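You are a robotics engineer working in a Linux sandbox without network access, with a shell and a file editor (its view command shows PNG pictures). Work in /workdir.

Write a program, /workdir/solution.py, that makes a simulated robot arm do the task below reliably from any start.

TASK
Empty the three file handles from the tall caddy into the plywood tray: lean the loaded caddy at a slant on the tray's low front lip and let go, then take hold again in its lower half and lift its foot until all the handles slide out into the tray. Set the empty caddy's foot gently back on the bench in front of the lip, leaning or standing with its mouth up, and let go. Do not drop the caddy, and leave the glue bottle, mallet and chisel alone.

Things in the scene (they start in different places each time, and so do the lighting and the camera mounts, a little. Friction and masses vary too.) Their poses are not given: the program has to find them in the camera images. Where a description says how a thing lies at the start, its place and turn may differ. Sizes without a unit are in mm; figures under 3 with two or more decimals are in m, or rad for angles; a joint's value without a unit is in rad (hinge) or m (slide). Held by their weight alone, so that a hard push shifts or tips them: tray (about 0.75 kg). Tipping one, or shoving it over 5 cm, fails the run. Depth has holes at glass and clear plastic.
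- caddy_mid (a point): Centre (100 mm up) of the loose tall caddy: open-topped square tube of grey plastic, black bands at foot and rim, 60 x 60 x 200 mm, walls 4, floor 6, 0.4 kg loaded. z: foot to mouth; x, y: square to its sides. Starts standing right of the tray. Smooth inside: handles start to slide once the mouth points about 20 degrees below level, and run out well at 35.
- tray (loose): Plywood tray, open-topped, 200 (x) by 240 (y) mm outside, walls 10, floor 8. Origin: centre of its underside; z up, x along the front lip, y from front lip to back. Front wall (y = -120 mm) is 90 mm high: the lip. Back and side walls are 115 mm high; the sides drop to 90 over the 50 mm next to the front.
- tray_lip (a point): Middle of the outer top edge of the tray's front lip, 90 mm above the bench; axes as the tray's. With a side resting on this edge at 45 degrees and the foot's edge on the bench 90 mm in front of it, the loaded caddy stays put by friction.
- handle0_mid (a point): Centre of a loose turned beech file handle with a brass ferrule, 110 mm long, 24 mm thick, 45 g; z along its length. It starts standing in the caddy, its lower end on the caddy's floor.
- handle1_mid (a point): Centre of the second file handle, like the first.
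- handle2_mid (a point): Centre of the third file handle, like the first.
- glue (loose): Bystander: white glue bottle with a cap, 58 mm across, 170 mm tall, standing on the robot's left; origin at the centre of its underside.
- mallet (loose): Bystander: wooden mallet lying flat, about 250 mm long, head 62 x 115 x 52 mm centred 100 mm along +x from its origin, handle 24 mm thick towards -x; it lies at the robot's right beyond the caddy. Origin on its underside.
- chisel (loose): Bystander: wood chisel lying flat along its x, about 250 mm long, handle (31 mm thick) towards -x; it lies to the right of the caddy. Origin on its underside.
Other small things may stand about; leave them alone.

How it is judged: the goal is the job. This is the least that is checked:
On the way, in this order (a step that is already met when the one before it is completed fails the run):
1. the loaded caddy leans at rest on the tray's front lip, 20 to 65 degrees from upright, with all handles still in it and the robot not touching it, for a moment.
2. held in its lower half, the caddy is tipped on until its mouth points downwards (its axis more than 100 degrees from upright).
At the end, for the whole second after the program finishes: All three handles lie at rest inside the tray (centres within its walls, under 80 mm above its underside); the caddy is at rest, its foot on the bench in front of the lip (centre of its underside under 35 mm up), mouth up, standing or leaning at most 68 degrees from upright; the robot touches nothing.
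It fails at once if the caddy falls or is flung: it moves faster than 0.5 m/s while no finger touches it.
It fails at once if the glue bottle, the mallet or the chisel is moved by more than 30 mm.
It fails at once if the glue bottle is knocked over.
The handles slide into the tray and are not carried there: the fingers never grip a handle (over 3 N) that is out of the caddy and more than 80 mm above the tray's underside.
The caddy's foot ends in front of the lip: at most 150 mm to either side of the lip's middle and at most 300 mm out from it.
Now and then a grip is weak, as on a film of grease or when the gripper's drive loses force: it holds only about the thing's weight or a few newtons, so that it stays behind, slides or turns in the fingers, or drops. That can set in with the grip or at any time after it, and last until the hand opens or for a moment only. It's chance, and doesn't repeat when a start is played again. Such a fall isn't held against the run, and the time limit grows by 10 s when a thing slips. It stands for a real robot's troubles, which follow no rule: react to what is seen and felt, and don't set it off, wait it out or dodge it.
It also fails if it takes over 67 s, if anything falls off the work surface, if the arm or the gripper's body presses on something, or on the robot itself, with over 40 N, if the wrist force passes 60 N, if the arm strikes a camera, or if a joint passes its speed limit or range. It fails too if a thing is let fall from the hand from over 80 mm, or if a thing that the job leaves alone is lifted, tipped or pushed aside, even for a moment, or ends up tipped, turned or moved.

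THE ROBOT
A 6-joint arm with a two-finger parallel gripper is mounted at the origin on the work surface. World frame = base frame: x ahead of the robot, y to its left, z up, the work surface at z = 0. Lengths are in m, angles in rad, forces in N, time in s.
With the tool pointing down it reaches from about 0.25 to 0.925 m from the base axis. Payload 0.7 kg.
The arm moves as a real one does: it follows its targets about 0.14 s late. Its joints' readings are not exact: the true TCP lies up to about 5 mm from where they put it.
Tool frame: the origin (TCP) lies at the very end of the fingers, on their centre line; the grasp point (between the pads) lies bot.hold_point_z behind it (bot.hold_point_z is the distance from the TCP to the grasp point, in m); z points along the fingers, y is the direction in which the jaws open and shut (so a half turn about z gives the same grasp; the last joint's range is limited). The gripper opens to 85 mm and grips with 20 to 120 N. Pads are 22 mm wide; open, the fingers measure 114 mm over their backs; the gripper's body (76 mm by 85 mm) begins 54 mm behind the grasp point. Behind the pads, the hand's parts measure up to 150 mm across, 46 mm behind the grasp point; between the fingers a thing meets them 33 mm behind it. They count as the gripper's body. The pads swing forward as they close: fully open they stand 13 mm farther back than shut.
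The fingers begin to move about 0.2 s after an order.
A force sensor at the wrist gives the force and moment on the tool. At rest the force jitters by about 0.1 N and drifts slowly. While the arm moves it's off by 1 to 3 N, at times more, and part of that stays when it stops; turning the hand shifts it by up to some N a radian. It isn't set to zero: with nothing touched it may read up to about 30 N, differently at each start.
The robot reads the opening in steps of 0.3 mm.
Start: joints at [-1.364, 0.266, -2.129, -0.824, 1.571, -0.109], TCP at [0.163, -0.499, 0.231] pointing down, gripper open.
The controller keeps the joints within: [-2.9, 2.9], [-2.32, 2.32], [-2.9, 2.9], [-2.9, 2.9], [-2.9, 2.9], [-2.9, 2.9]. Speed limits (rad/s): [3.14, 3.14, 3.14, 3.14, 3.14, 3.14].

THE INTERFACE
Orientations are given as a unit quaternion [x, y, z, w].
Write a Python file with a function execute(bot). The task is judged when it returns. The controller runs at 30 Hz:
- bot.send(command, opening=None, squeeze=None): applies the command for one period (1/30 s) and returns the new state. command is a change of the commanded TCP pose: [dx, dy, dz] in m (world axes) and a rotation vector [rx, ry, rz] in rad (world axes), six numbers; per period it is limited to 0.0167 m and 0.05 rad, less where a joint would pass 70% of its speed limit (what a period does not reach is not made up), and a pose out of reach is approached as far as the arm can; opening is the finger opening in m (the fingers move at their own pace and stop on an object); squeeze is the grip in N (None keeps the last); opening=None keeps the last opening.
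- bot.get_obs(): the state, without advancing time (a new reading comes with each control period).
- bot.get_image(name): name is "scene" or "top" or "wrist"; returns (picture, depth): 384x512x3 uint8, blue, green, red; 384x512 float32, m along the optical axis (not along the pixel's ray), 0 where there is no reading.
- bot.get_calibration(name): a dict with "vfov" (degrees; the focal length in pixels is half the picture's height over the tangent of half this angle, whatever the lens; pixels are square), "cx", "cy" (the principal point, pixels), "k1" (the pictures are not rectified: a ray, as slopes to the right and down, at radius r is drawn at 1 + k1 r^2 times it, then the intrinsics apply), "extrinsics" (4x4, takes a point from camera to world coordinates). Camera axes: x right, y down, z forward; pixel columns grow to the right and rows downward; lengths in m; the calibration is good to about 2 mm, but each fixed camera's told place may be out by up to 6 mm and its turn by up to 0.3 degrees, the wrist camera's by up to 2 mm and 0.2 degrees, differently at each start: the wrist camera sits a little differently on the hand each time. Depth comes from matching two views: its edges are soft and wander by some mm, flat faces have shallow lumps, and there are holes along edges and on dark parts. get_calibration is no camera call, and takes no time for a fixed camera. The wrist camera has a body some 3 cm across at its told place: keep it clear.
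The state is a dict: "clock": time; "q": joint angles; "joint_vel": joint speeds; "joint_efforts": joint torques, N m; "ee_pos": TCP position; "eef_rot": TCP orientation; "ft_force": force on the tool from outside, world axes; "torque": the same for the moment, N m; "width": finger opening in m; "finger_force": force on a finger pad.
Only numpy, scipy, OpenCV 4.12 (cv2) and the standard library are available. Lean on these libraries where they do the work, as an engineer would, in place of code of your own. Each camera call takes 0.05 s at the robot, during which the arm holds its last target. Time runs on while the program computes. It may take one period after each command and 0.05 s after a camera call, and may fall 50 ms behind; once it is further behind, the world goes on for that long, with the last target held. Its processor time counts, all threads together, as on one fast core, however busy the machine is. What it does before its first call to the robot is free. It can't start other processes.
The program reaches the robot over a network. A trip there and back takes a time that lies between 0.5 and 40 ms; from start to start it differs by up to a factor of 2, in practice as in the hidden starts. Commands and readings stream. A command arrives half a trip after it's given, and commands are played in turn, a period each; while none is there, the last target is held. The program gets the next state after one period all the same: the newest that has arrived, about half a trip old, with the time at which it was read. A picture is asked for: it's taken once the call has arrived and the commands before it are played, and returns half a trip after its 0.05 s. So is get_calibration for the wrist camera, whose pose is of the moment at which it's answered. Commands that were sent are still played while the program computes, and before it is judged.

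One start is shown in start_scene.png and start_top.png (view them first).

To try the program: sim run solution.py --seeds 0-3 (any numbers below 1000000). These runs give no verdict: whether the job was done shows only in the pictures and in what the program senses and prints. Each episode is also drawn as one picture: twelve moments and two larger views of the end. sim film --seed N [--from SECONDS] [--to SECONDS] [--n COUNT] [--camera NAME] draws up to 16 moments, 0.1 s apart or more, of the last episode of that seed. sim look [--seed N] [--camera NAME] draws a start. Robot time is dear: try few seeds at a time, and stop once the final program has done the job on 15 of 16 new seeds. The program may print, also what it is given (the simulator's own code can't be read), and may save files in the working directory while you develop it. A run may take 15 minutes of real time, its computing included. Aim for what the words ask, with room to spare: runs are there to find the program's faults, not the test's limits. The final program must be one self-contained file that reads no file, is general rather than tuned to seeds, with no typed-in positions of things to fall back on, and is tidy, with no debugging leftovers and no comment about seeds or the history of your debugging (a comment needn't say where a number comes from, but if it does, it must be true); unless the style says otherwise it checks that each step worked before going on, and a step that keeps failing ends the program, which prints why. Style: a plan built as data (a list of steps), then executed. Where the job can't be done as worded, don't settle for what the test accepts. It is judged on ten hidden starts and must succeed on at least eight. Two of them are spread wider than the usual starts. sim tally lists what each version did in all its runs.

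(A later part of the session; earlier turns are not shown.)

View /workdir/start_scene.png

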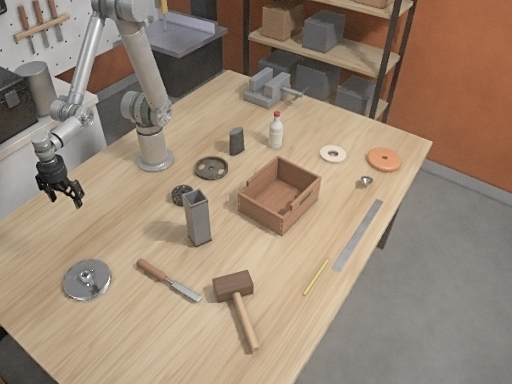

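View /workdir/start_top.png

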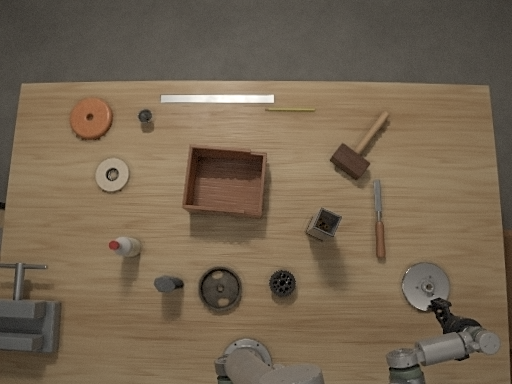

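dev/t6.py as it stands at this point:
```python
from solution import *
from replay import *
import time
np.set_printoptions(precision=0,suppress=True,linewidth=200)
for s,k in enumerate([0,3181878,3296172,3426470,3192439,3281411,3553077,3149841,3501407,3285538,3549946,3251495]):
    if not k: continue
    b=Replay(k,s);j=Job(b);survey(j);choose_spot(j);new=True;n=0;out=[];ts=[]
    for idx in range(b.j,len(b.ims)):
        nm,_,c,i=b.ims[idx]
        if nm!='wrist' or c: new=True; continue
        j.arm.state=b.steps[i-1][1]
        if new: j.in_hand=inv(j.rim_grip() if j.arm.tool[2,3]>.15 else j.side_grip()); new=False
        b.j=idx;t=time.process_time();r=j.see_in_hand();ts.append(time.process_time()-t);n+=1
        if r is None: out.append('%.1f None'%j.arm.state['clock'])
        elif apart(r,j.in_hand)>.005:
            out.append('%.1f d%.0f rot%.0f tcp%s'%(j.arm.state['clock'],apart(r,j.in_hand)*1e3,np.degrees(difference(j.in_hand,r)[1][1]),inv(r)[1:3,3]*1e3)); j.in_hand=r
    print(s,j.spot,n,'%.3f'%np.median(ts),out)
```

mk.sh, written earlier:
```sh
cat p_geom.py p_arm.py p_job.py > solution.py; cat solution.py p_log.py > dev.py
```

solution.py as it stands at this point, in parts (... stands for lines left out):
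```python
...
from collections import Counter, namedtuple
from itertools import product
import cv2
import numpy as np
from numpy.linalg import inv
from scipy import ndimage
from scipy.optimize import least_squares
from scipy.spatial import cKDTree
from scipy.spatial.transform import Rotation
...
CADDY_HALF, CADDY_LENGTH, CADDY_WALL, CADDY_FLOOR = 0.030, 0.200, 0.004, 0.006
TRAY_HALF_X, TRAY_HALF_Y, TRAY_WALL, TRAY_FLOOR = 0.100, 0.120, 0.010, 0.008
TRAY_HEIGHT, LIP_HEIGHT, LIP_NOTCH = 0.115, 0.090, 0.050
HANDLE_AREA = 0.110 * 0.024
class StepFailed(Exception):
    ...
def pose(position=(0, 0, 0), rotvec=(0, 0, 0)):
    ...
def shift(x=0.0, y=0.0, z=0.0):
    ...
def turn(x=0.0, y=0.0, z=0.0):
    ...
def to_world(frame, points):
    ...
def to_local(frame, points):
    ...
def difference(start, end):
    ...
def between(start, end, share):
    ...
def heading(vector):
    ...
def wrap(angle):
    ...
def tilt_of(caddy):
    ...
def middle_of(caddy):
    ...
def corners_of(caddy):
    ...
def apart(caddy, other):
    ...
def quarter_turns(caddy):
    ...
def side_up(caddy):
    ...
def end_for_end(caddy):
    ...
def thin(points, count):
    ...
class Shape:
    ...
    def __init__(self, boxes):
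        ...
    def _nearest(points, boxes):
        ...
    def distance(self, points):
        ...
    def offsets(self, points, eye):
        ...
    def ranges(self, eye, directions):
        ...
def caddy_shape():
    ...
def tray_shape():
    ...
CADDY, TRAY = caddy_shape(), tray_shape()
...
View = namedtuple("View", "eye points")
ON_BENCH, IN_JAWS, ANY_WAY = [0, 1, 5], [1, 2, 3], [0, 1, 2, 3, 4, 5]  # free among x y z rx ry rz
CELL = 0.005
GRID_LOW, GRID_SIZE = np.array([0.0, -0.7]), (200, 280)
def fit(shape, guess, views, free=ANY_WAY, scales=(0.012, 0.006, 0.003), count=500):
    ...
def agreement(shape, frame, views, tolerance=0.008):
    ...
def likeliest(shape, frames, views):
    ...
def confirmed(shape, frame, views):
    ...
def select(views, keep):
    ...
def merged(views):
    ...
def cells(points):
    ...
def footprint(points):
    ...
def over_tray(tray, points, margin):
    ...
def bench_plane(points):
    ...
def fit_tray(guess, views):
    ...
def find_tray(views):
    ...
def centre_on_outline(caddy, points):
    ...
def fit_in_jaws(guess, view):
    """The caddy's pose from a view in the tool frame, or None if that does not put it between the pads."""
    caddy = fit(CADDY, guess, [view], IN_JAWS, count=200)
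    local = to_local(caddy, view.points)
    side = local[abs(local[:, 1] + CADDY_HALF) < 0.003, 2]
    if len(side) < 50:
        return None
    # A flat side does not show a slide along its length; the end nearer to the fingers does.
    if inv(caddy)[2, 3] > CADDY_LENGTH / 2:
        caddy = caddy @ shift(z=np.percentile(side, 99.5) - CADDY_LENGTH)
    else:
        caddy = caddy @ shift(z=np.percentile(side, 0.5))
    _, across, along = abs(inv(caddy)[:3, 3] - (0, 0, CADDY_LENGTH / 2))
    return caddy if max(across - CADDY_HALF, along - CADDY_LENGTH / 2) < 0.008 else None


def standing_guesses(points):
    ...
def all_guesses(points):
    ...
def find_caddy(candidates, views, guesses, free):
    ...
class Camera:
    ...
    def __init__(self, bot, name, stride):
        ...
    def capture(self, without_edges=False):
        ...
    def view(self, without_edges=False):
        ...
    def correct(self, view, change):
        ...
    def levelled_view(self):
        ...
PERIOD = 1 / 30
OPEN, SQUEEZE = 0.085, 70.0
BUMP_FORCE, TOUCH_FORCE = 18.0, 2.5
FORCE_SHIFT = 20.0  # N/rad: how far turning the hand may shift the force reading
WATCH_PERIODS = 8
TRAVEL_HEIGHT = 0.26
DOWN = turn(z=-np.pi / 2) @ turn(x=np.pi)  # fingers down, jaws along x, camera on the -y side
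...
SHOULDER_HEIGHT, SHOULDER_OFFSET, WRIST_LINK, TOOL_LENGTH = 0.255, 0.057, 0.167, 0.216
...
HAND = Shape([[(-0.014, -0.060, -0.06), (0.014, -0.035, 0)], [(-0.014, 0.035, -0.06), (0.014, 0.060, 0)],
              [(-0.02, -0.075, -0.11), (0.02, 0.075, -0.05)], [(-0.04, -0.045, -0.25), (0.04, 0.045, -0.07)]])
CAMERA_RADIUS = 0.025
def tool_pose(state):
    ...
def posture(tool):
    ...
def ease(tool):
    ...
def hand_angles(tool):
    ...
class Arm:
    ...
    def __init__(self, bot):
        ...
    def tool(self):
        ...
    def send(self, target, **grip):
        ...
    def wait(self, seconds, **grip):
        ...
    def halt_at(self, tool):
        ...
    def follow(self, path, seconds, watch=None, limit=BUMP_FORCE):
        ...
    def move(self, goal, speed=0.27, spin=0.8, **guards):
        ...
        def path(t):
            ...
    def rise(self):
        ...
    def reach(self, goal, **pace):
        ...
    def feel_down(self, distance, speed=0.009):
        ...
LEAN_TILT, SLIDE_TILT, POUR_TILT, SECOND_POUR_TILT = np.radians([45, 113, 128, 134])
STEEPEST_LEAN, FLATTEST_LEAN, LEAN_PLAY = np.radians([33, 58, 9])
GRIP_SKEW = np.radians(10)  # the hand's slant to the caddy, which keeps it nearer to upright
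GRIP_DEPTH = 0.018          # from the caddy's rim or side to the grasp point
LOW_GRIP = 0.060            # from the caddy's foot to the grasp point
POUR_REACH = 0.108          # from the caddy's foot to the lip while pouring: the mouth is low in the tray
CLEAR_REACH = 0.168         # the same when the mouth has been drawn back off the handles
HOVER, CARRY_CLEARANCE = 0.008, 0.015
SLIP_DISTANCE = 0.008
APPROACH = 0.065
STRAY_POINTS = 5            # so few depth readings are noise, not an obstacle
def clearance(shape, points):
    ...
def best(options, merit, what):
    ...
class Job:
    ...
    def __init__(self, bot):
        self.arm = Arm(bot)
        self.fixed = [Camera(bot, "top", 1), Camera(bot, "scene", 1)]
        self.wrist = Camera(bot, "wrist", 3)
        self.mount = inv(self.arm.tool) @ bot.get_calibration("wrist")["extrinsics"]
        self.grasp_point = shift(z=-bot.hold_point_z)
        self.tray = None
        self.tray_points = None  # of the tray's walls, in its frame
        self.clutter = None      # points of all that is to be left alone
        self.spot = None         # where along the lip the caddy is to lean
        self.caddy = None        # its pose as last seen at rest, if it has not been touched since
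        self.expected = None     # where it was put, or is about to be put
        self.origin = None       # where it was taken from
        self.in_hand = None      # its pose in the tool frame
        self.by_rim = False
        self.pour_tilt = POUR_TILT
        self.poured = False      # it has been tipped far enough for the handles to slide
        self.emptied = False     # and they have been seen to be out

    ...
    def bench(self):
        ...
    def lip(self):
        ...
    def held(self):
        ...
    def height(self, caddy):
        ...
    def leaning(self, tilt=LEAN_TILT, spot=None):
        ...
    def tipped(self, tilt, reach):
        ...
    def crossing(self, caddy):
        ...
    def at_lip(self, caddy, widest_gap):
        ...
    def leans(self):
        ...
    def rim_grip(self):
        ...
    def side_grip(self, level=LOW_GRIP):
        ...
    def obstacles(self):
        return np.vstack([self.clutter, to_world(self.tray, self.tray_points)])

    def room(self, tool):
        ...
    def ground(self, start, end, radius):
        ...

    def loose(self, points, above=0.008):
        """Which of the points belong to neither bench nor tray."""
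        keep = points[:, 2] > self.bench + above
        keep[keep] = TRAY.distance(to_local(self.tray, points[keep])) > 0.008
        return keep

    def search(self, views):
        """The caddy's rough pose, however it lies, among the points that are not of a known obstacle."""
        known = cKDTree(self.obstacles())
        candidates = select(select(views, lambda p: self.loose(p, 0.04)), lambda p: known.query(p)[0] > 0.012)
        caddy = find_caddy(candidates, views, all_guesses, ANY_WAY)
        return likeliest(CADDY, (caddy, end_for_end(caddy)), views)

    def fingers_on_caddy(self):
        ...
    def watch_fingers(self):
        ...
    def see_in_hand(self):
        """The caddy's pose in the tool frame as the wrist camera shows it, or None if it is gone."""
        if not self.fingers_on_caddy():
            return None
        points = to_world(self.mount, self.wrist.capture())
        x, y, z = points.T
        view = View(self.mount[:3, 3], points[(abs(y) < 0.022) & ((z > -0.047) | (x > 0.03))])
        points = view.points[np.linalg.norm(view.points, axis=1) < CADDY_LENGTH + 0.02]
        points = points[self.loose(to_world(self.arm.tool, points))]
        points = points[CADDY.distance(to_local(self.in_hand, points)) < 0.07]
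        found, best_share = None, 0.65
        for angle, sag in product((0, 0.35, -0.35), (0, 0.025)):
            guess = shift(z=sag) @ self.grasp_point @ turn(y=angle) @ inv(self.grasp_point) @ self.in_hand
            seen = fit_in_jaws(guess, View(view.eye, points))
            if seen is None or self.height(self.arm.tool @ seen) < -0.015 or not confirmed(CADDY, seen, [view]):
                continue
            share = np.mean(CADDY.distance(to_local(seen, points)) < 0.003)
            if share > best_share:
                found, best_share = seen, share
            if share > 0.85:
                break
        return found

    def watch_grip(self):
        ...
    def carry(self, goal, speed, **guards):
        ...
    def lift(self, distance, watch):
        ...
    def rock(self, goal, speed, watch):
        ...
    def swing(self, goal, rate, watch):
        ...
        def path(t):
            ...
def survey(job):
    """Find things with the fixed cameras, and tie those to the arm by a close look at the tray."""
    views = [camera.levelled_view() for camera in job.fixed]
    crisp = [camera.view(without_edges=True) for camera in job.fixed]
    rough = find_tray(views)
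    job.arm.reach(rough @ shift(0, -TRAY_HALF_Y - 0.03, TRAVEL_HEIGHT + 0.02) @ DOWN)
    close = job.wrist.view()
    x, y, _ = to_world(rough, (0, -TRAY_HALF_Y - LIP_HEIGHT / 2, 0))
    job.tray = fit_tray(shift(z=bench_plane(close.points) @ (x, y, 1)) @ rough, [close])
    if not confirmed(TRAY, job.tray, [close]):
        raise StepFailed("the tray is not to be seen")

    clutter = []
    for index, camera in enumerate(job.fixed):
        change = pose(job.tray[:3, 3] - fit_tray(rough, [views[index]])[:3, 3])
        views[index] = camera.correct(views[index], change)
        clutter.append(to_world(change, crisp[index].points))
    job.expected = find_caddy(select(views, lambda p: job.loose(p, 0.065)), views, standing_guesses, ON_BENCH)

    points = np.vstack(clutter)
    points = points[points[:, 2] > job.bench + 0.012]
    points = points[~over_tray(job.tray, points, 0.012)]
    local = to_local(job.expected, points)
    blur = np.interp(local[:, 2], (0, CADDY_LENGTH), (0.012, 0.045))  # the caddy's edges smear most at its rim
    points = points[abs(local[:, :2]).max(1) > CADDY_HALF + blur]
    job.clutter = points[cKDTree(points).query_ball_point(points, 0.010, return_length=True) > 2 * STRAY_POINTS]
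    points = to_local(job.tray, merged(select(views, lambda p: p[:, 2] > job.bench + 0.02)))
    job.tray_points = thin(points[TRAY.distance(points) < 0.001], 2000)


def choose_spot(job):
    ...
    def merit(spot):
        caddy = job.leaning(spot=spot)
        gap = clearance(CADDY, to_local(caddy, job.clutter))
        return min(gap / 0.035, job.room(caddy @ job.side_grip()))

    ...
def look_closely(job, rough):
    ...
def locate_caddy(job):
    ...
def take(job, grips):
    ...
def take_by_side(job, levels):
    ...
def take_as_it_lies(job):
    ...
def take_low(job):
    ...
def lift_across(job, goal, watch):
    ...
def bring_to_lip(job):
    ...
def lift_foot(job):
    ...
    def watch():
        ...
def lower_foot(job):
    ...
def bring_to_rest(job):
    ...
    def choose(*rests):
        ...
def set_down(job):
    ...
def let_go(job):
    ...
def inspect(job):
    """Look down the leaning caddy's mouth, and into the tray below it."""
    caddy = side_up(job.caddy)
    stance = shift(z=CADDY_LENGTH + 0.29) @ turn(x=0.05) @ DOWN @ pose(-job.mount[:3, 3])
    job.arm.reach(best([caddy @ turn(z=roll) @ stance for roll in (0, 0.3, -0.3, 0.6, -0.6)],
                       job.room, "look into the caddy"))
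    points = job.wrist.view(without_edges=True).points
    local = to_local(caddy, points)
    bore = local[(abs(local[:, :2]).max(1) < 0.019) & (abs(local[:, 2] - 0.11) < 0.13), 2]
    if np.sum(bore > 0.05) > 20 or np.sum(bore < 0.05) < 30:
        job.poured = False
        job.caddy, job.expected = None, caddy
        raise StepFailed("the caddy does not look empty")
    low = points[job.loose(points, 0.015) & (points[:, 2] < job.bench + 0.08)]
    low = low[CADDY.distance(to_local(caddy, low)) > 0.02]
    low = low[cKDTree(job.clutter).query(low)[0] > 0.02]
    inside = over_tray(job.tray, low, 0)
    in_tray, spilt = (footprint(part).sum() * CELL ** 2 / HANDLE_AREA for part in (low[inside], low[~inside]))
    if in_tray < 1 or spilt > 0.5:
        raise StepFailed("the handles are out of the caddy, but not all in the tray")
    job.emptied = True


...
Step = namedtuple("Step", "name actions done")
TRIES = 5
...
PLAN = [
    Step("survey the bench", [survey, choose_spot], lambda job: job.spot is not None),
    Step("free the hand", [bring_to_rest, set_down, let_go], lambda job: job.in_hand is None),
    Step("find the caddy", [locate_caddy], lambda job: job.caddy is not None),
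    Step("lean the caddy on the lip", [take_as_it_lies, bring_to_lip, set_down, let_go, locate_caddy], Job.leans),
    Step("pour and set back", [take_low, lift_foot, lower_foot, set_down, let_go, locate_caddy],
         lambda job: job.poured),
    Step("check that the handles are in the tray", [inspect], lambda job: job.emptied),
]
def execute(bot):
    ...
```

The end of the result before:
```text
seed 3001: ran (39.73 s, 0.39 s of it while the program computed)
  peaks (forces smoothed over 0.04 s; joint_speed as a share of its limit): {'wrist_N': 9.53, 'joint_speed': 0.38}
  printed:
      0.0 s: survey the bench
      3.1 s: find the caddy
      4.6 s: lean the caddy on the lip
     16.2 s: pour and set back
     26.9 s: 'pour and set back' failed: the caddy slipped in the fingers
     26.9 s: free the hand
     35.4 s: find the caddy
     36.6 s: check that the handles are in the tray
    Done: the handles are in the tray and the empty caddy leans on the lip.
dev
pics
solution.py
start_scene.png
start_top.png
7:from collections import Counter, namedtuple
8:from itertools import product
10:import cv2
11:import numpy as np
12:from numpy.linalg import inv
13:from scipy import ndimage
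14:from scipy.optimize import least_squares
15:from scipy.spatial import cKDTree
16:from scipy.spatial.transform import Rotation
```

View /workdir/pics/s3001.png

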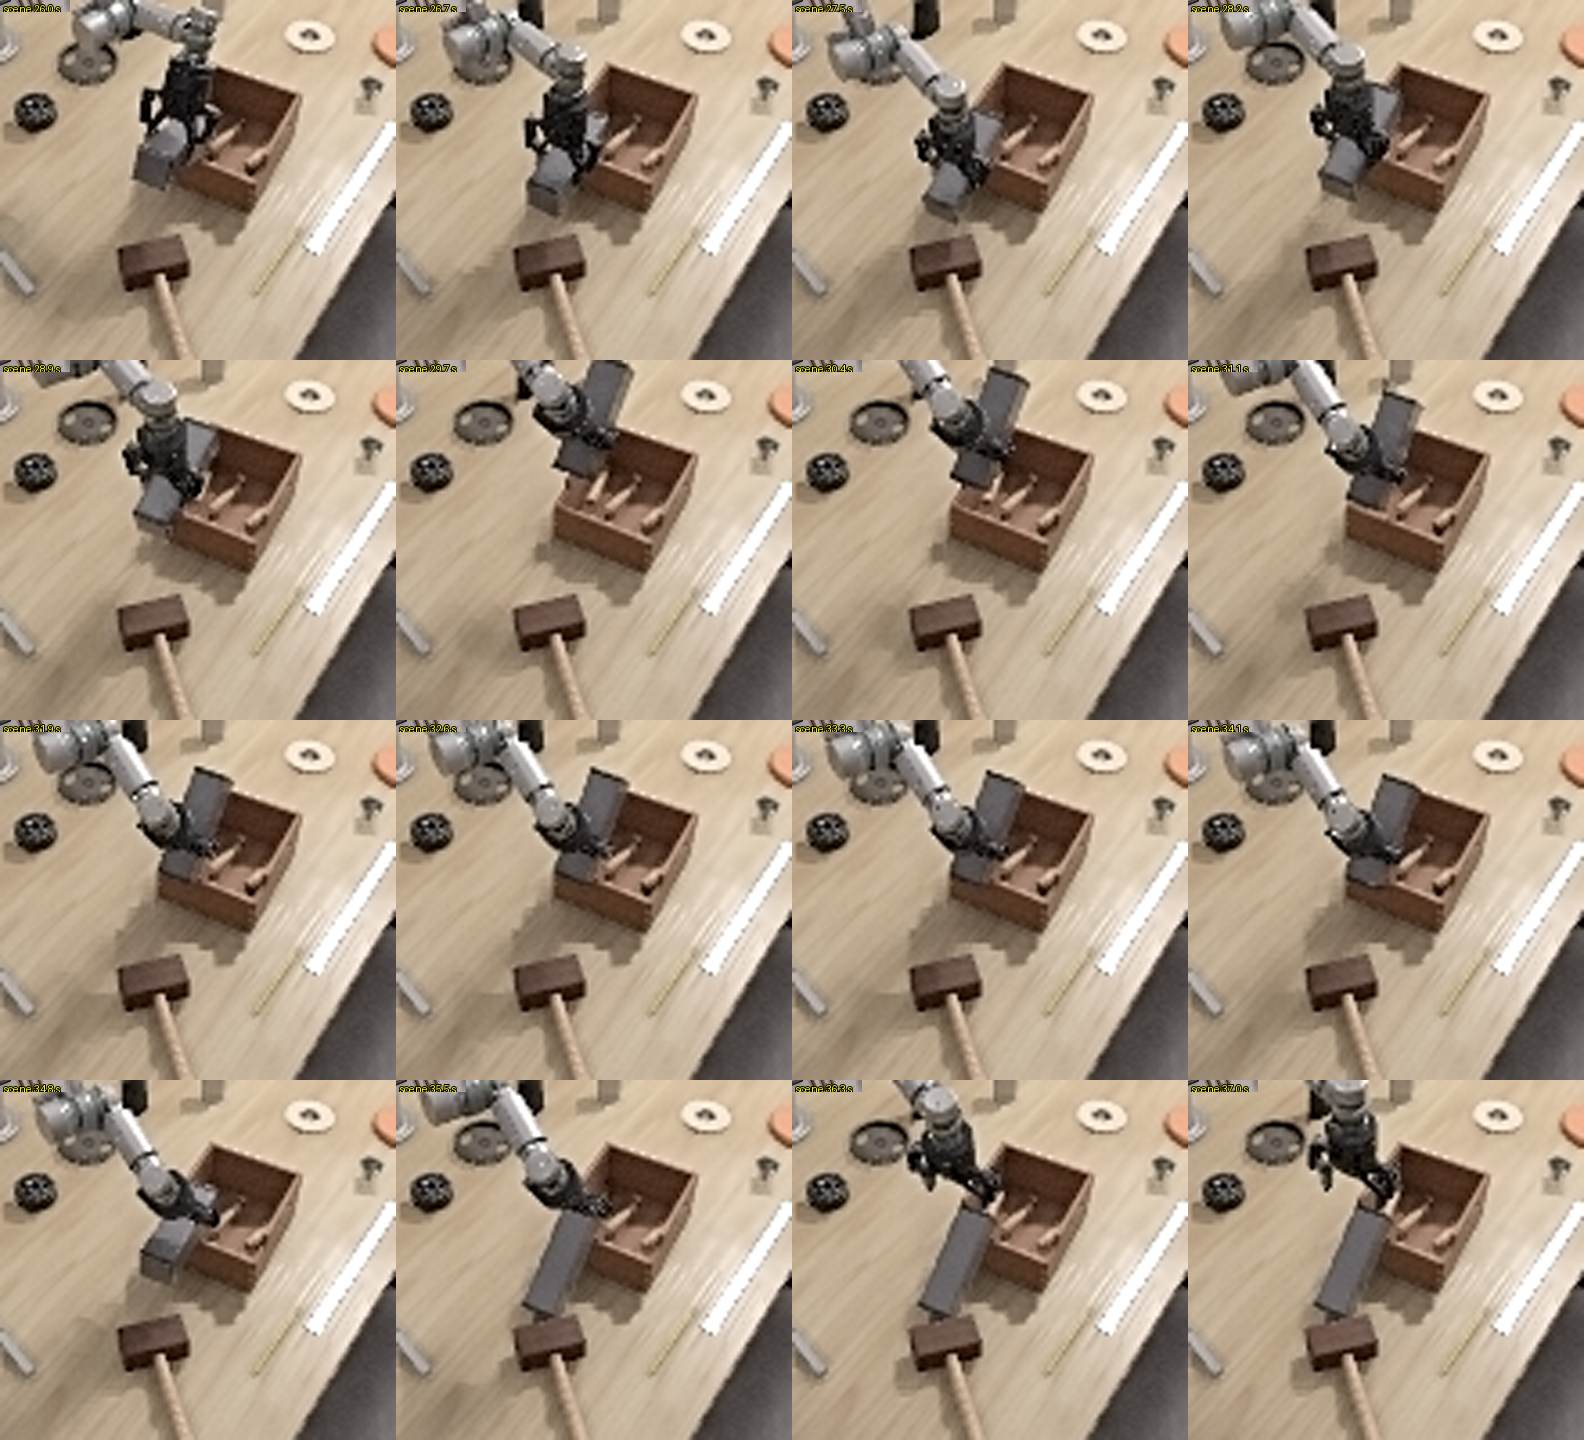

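```bash
cd /workdir; mv dev/* .; rmdir dev; sh mk.sh; sim run dev.py --seeds 3001 | tail -22
```

```text
      4.5 s: lean the caddy on the lip
         . 6.5 take_as_it_lies foot [-112.  -89.    0.] tilt 0.7 reach/gap [89.4 59.4] h 0.0 grip [  0.    0.  182.7] drift 0.8
         . 11.9 bring_to_lip foot [ -41. -112.   31.] tilt 43.8 reach/gap [123.3   9.5] h 10.0 drift 1.2
         . 13.7 set_down foot [ -41. -112.   20.] tilt 45.2 reach/gap [132.5  -1. ] h -1.8 
         . 16.4 locate_caddy foot [ -39. -113.   20.] tilt 45.3 reach/gap [133.6  -0.1] h -2.0 tray [0.6368 0.0345] 
     16.4 s: pour and set back
         . 18.6 take_low foot [ -38. -114.   22.] tilt 45.8 reach/gap [133.    0.8] h -0.2 grip [  0.  -11.7  59.2] drift 1.2
         . 25.2 lift_foot foot [ -42. -105.  226.] tilt 128.1 reach/gap [170.8   6.3] h 79.4 drift 1.5
         . 27.2 lower_foot foot [ -41. -265.   97.] tilt 82.3 reach/gap [266.1  12.9] h 67.5 drift 115.1
     27.2 s: 'pour and set back' failed: the caddy slipped in the fingers
     27.2 s: free the hand
         . 32.1 bring_to_rest foot [ -39. -114.   38.] tilt 45.3 reach/gap [121.1  13. ] h 16.2 drift 2.6
         . 34.6 set_down foot [ -38. -114.   19.] tilt 45.4 reach/gap [135.   -0.4] h -3.1 
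     35.7 s: find the caddy
         . 36.9 locate_caddy foot [ -41. -144.   24.] tilt 54.5 reach/gap [159.4  -0.1] h -0.9 tray [0.6367 0.0355] 
     36.9 s: check that the handles are in the tray
         . 38.6 inspect foot [ -41. -144.   24.] tilt 54.5 reach/gap [159.4  -0.1] h -0.9 
    Done: the handles are in the tray and the empty caddy leans on the lip.
    weak [(6.25, 1), (18.37, 1)] 2
    qmax [1.36 0.8  2.19 1.38 2.09 1.93]
seed 3001 drawn, picture: /workdir/pics/film_89_3001.png
1 run
```

```bash
cd /workdir; python3 - <<'E'
def rep(a,b):
    global s
    assert a in s,a
    s=s.replace(a,b)
s=open('p_geom.py').read()
rep('''    side = local[abs(local[:, 1] + CADDY_HALF) < 0.003, 2]
''','''    side = np.sort(local[abs(local[:, 1] + CADDY_HALF) < 0.003, 2])
    side = max(np.split(side, np.flatnonzero(np.diff(side) > 0.008) + 1), key=len)  # one unbroken stretch
''')
rep("    if inv(caddy)[2, 3] > CADDY_LENGTH / 2:","    if inv(guess)[2, 3] > CADDY_LENGTH / 2:")
open('p_geom.py','w').write(s)
s=open('p_job.py').read()
rep('''        found, best_share = None, 0.65
''','''        points = points[self.unmapped(to_world(self.arm.tool, points))]
        found, best_share = None, 0.65
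''')
rep('''            if share > 0.85:
                break
''','''                if share > 0.85 or apart(seen, self.in_hand) < SLIP_DISTANCE:
                    break
''')
rep('''    def search(self''','''    def unmapped(self, points):
        """Which of the points belong to none of the things that are to be left alone."""
        return np.isinf(self.clutter.query(points, distance_upper_bound=0.02)[0])

    def search(self''')
rep("# points of all that is to be left alone","# search tree of the points of all that is to be left alone")
rep("np.vstack([self.clutter, ","np.vstack([self.clutter.data, ")
rep("to_local(caddy, job.clutter)","to_local(caddy, job.clutter.data)")
rep("low[cKDTree(job.clutter).query(low)[0] > 0.02]","low[job.unmapped(low)]")
rep('''    job.clutter = points[cKDTree(points).query_ball_point(points, 0.010, return_length=True) > 2 * STRAY_POINTS]
''','''    neighbours = cKDTree(points).query_ball_point(points, 0.010, return_length=True)
    job.clutter = cKDTree(points[neighbours > 2 * STRAY_POINTS])
''')
open('p_job.py','w').write(s)
E
sh mk.sh; grep -n "clutter" solution.py; OMP_NUM_THREADS=1 python3 t6.py; sim run dev.py --seeds 3001,2004 | grep "^seed.*ran\|drift\|failed\|Done\|Error"; sim tally | tail -2
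```

```text
548:        self.clutter = None      # search tree of the points of all that is to be left alone
612:        return np.vstack([self.clutter.data, to_world(self.tray, self.tray_points)])
635:        return np.isinf(self.clutter.query(points, distance_upper_bound=0.02)[0])
725:    clutter = []
729:        clutter.append(to_world(change, crisp[index].points))
732:    points = np.vstack(clutter)
739:    job.clutter = cKDTree(points[neighbours > 2 * STRAY_POINTS])
748:        gap = clearance(CADDY, to_local(caddy, job.clutter.data))
1 0 51 0.012 ['9.4 d24 rot4 tcp[ 10. 176.]', '9.7 d14 rot4 tcp[ 12. 176.]']
2 0 65 0.012 ['20.7 d58 rot-22 tcp[-24.  40.]']
3 0 49 0.012 ['21.8 d30 rot-7 tcp[-9. 39.]', '22.1 None', '29.8 d12 rot0 tcp[ 5. 68.]']
4 0 33 0.011 ['22.6 d30 rot-7 tcp[-10.  40.]']
5 0 47 0.012 ['13.8 d9 rot0 tcp[ -3. 169.]']
6 0 54 0.013 ['9.5 None', '9.8 None']
7 0 49 0.013 []
8 0 56 0.012 ['21.6 d94 rot-29 tcp[-34. 101.]']
9 0 65 0.013 ['9.8 d5 rot-0 tcp[  3. 158.]', '16.7 d5 rot-0 tcp[  3. 158.]', '38.5 None']
10 0 46 0.012 ['27.0 None']
11 0 47 0.013 ['7.0 d7 rot-0 tcp[  3. 171.]', '7.1 d6 rot0 tcp[  3. 177.]']
seed 3001: ran (35.36 s, 0.32 s of it while the program computed)
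         . 6.4 take_as_it_lies foot [-112.  -89.    0.] tilt 0.6 reach/gap [89.2 59. ] h -0.0 grip [ -0.   -0.1 182.8] drift 0.9
         . 11.9 bring_to_lip foot [ -41. -112.   31.] tilt 43.8 reach/gap [123.3   9.5] h 10.0 drift 1.3
         . 18.5 take_low foot [ -40. -114.   22.] tilt 45.7 reach/gap [133.    0.7] h -0.2 grip [  0.  -11.9  62. ] drift 2.3
         . 25.2 lift_foot foot [ -42. -105.  226.] tilt 128.1 reach/gap [170.8   6.3] h 79.4 drift 1.7
         . 28.4 lower_foot foot [ -42. -114.   33.] tilt 46.1 reach/gap [124.9   7.8] h 11.5 drift 1.7
    Done: the handles are in the tray and the empty caddy leans on the lip.
seed 2004: ran (35.61 s, 0.39 s of it while the program computed)
         . 6.5 take_as_it_lies foot [-190. -178.    0.] tilt 1.6 reach/gap [ 90.8 147.1] h -0.4 grip [  0.   -0.3 182.1] drift 0.6
         . 12.2 bring_to_lip foot [ -41. -112.   31.] tilt 43.8 reach/gap [123.6   9.3] h 9.7 drift 0.7
         . 18.6 take_low foot [ -43. -112.   22.] tilt 45.8 reach/gap [131.6  -0.7] h 0.2 grip [ -0.  -12.9  60.3] drift 2.8
         . 25.4 lift_foot foot [ -42. -105.  226.] tilt 128.1 reach/gap [170.9   6.4] h 79.5 drift 1.2
         . 28.7 lower_foot foot [ -42. -114.   33.] tilt 46.1 reach/gap [125.    7.6] h 11.3 drift 1.2
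    Done: the handles are in the tray and the empty caddy leans on the lip.
version 16, dev.py: 2 runs, on seeds 2004,3001; peak wrist force 10 N, highest fall 55 mm, largest shift of a thing to be left alone 0 mm
The program as it stands hasn't run.
```

```bash
cd /workdir; grep -n -i "dbg\|seed" solution.py; sim run solution.py --seeds 4000-4015 > final.txt; grep "^seed.*ran\|stopped\|failed\|Done\|Giving\|Error" final.txt; grep -o "joint_speed': [0-9.]*" final.txt | sort | tail -1; python3 - <<'E'
import cv2,glob,numpy as np
for n,r in enumerate([range(4000,4008),range(4008,4016)]):
    t=[]
    for s in r:
        im=cv2.imread(glob.glob(f'pics/film_*_{s}.png')[0])[675:]
        t.append(cv2.resize(im,None,fx=.7,fy=.7,interpolation=cv2.INTER_AREA))
    cv2.imwrite(f'pics/ends{n}.png',np.vstack([np.hstack(t[i:i+2]) for i in range(0,8,2)]))
E
sim tally | tail -1
```

View /workdir/pics/ends0.png

View /workdir/pics/ends1.png

```text
seed 4000: ran (40.66 s, 0.39 s of it while the program computed)
      7.0 s: 'lean the caddy on the lip' failed: the caddy slipped in the fingers
    Done: the handles are in the tray and the empty caddy leans on the lip.
seed 4001: ran (33.31 s, 0.35 s of it while the program computed)
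    Done: the handles are in the tray and the empty caddy leans on the lip.
seed 4002: ran (34.42 s, 0.41 s of it while the program computed)
    Done: the handles are in the tray and the empty caddy leans on the lip.
seed 4003: ran (34.12 s, 0.39 s of it while the program computed)
    Done: the handles are in the tray and the empty caddy leans on the lip.
seed 4004: ran (33.84 s, 0.36 s of it while the program computed)
    Done: the handles are in the tray and the empty caddy leans on the lip.
seed 4005: ran (33.39 s, 0.33 s of it while the program computed)
    Done: the handles are in the tray and the empty caddy leans on the lip.
seed 4006: ran (33.93 s, 0.34 s of it while the program computed)
    Done: the handles are in the tray and the empty caddy leans on the lip.
seed 4007: ran (32.33 s, 0.38 s of it while the program computed)
    Done: the handles are in the tray and the empty caddy leans on the lip.
seed 4008: ran (33.86 s, 0.36 s of it while the program computed)
    Done: the handles are in the tray and the empty caddy leans on the lip.
seed 4009: ran (33.77 s, 0.38 s of it while the program computed)
    Done: the handles are in the tray and the empty caddy leans on the lip.
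seed 4010: ran (42.01 s, 0.34 s of it while the program computed)
     17.7 s: 'pour and set back' failed: the caddy slipped in the fingers
    Done: the handles are in the tray and the empty caddy leans on the lip.
seed 4011: ran (35.78 s, 0.36 s of it while the program computed)
    Done: the handles are in the tray and the empty caddy leans on the lip.
seed 4012: ran (33.0 s, 0.37 s of it while the program computed)
    Done: the handles are in the tray and the empty caddy leans on the lip.
seed 4013: ran (42.15 s, 0.34 s of it while the program computed)
     18.4 s: 'pour and set back' failed: the grip has lost its force
    Done: the handles are in the tray and the empty caddy leans on the lip.
seed 4014: ran (34.63 s, 0.33 s of it while the program computed)
    Done: the handles are in the tray and the empty caddy leans on the lip.
seed 4015: ran (36.28 s, 0.39 s of it while the program computed)
    Done: the handles are in the tray and the empty caddy leans on the lip.
joint_speed': 0.53
version 17, solution.py as it stands: 16 runs, on seeds 4000-4015; peak wrist force 11 N, highest fall 56 mm, largest shift of a thing to be left alone 0 mm
```

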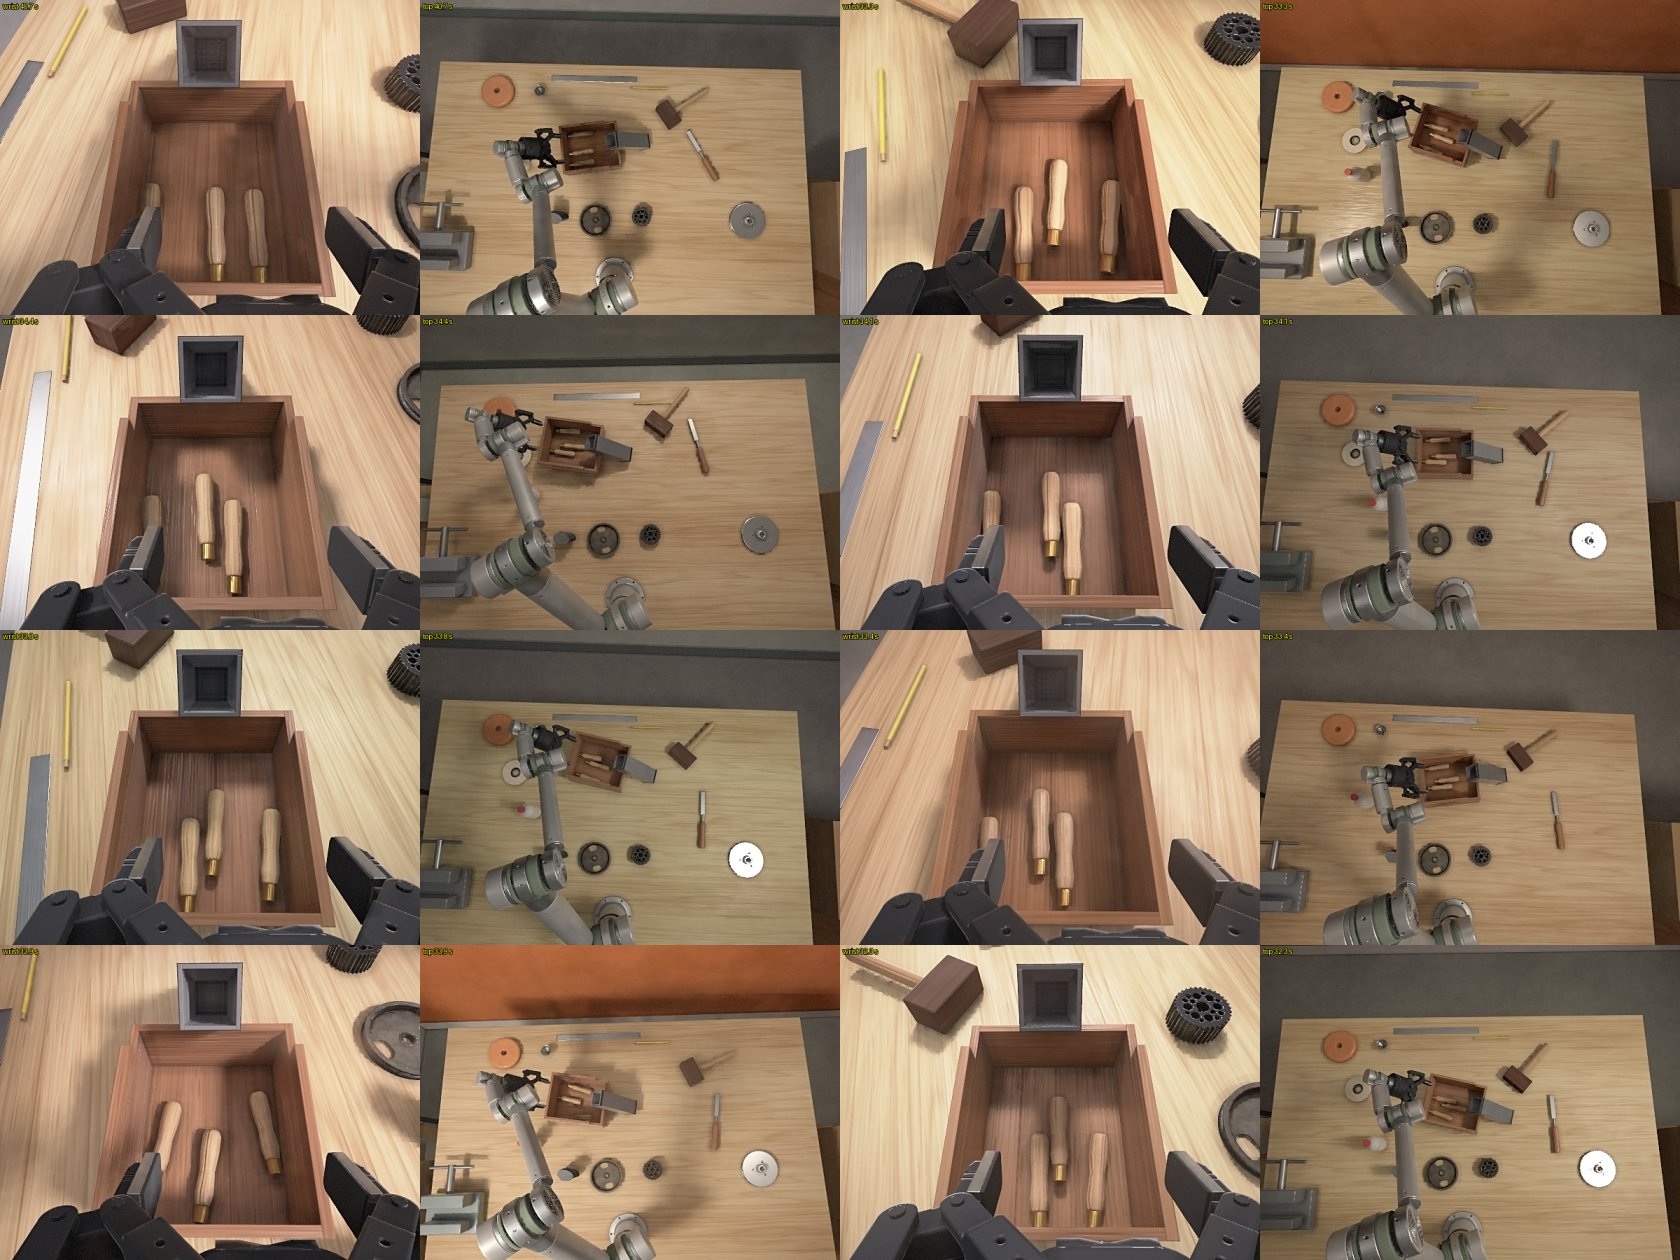

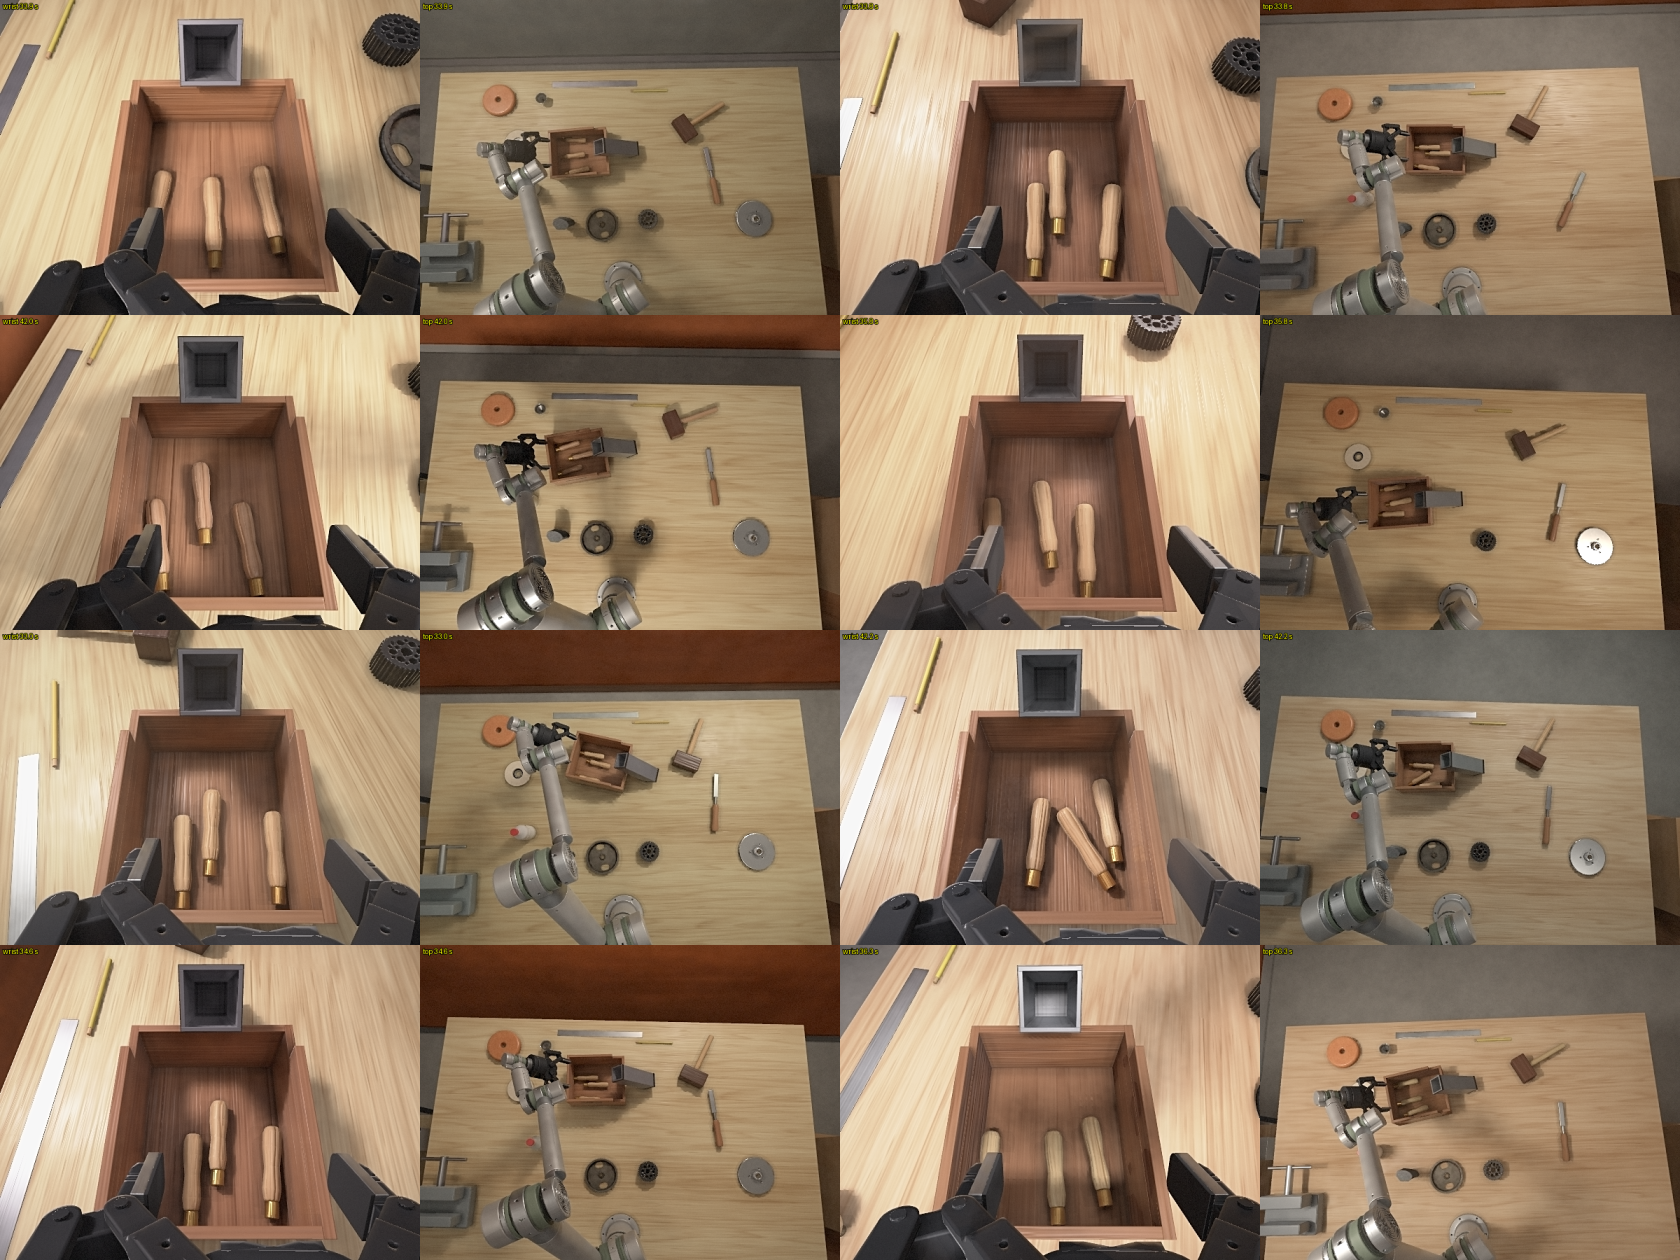

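```bash
cd /workdir; f(){ sim film --seed $1 --from $2 --to $3 --n 8 | sed 's/picture: //'; }; python3 - $(f 4000 6.5 11.5) $(f 4010 17 22) $(f 4013 17.8 22.8) <<'E'
import cv2,sys,numpy as np
rows=[]
for p in sys.argv[1:]:
    im=cv2.imread(p);w=im.shape[1]//4;h=w*3//4;k=w/300
    rows.append(np.hstack([cv2.resize(im[r*h:(r+1)*h,c*w:(c+1)*w][int(70*k):int(180*k),int(110*k):int(195*k)],(230,298),interpolation=cv2.INTER_CUBIC) for r in range(2) for c in range(4)]))
cv2.imwrite('pics/rec.png',np.vstack(rows))
E
mkdir -p dev; mv p_*.py t[0-9].py t_per.py exp.py dev.py inj.py grab.py viz.py show.py dump.py replay.py mk.sh cases.json solution_v9.bak final.txt data dev/; rm -rf __pycache__; ls; sim tally | tail -1
```

View /workdir/pics/rec.png

```text
dev
pics
solution.py
start_scene.png
start_top.png
version 17, solution.py as it stands: 16 runs, on seeds 4000-4015; peak wrist force 11 N, highest fall 56 mm, largest shift of a thing to be left alone 0 mm
```

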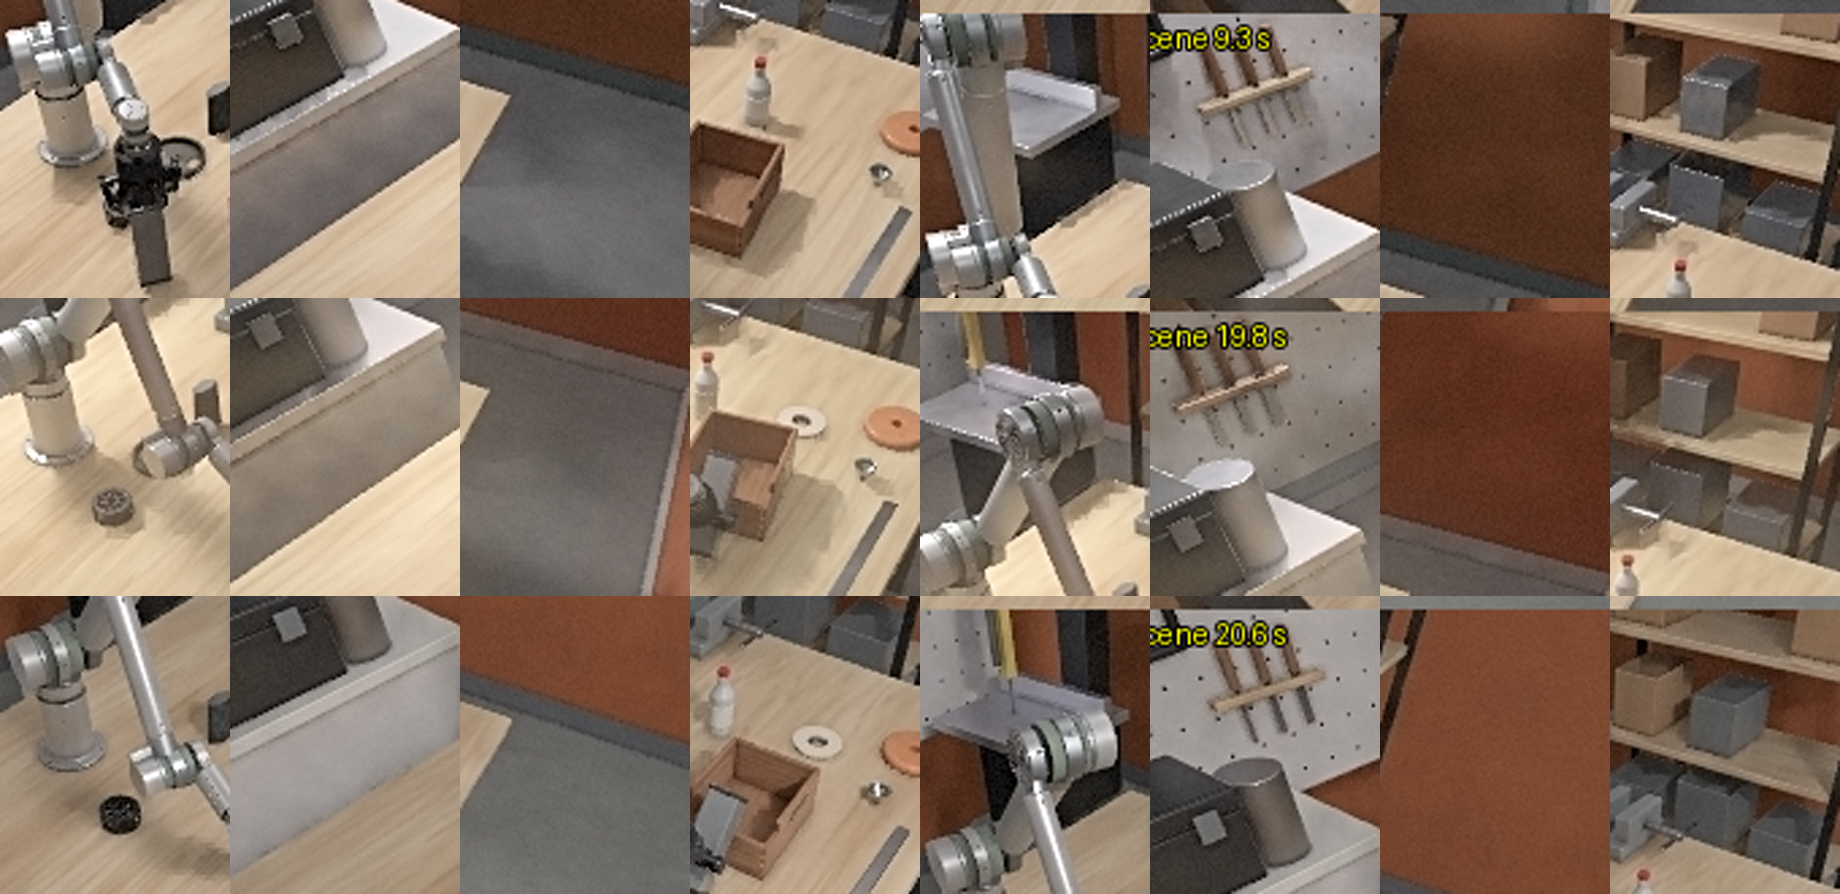

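```bash
cd /workdir; python3 - pics/part_*_4000.png pics/part_*_4010.png pics/part_*_4013.png <<'E'
import cv2,sys,numpy as np
rows=[]
for p in sys.argv[1:]:
    im=cv2.imread(p);w=im.shape[1]//3;h=w*3//4;k=w/300
    rows.append(np.hstack([cv2.resize(im[i//3*h:(i//3+1)*h,i%3*w:(i%3+1)*w][int(65*k):int(175*k),int(100*k):int(190*k)],(230,280),interpolation=cv2.INTER_CUBIC) for i in range(8)]))
cv2.imwrite('pics/rec.png',np.vstack(rows))
E
```

View /workdir/pics/rec.png

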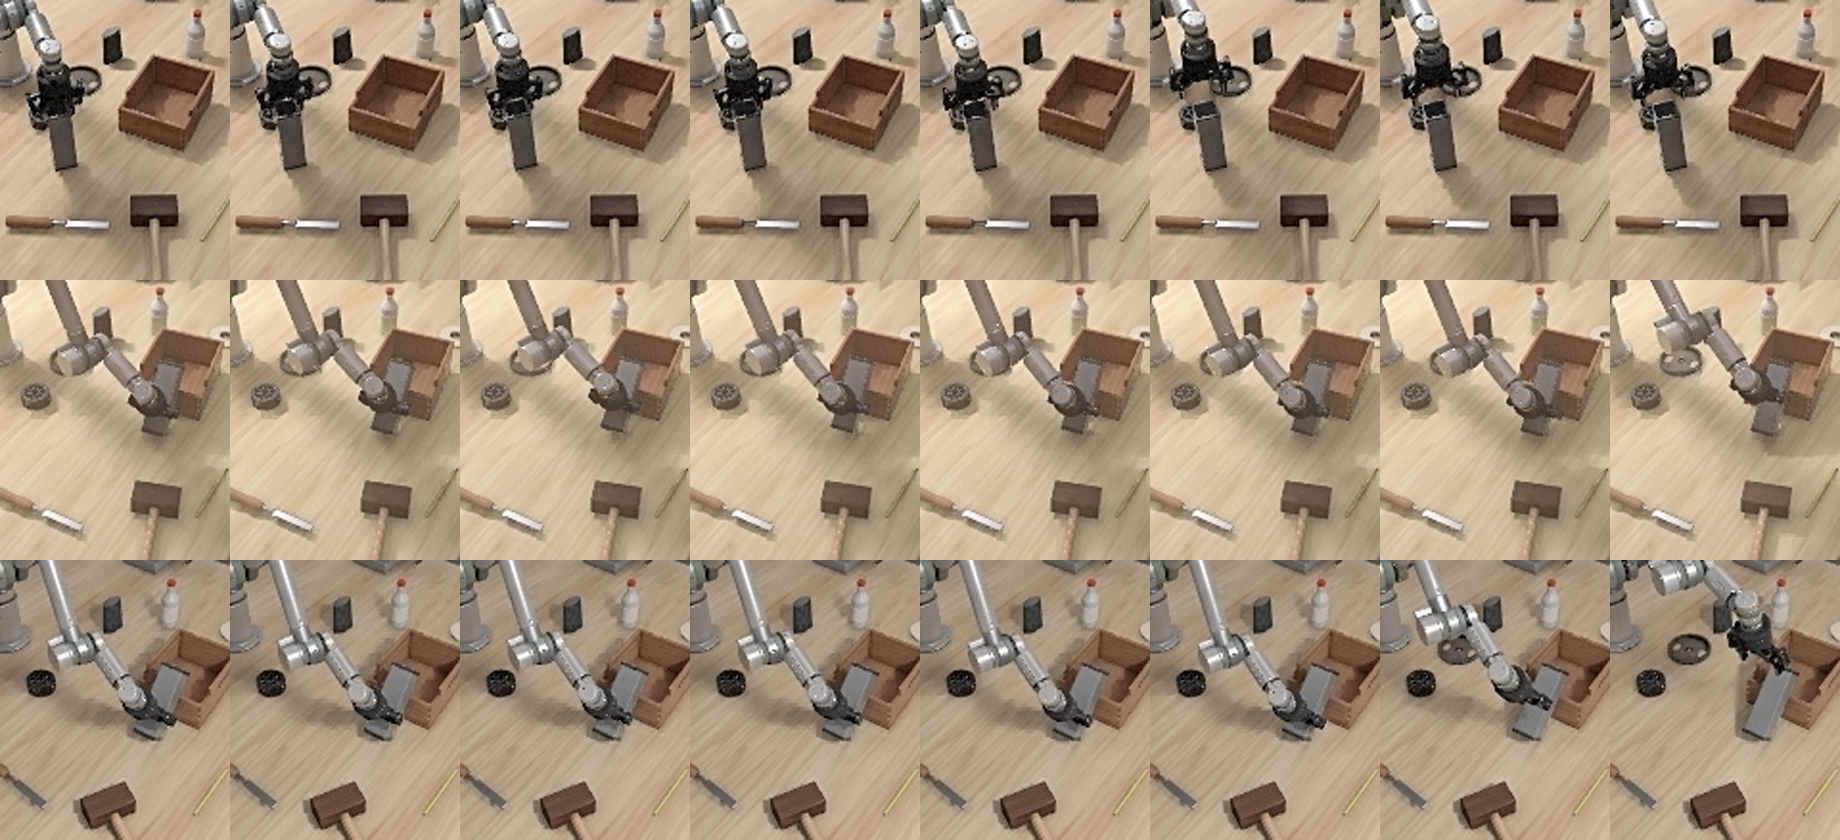

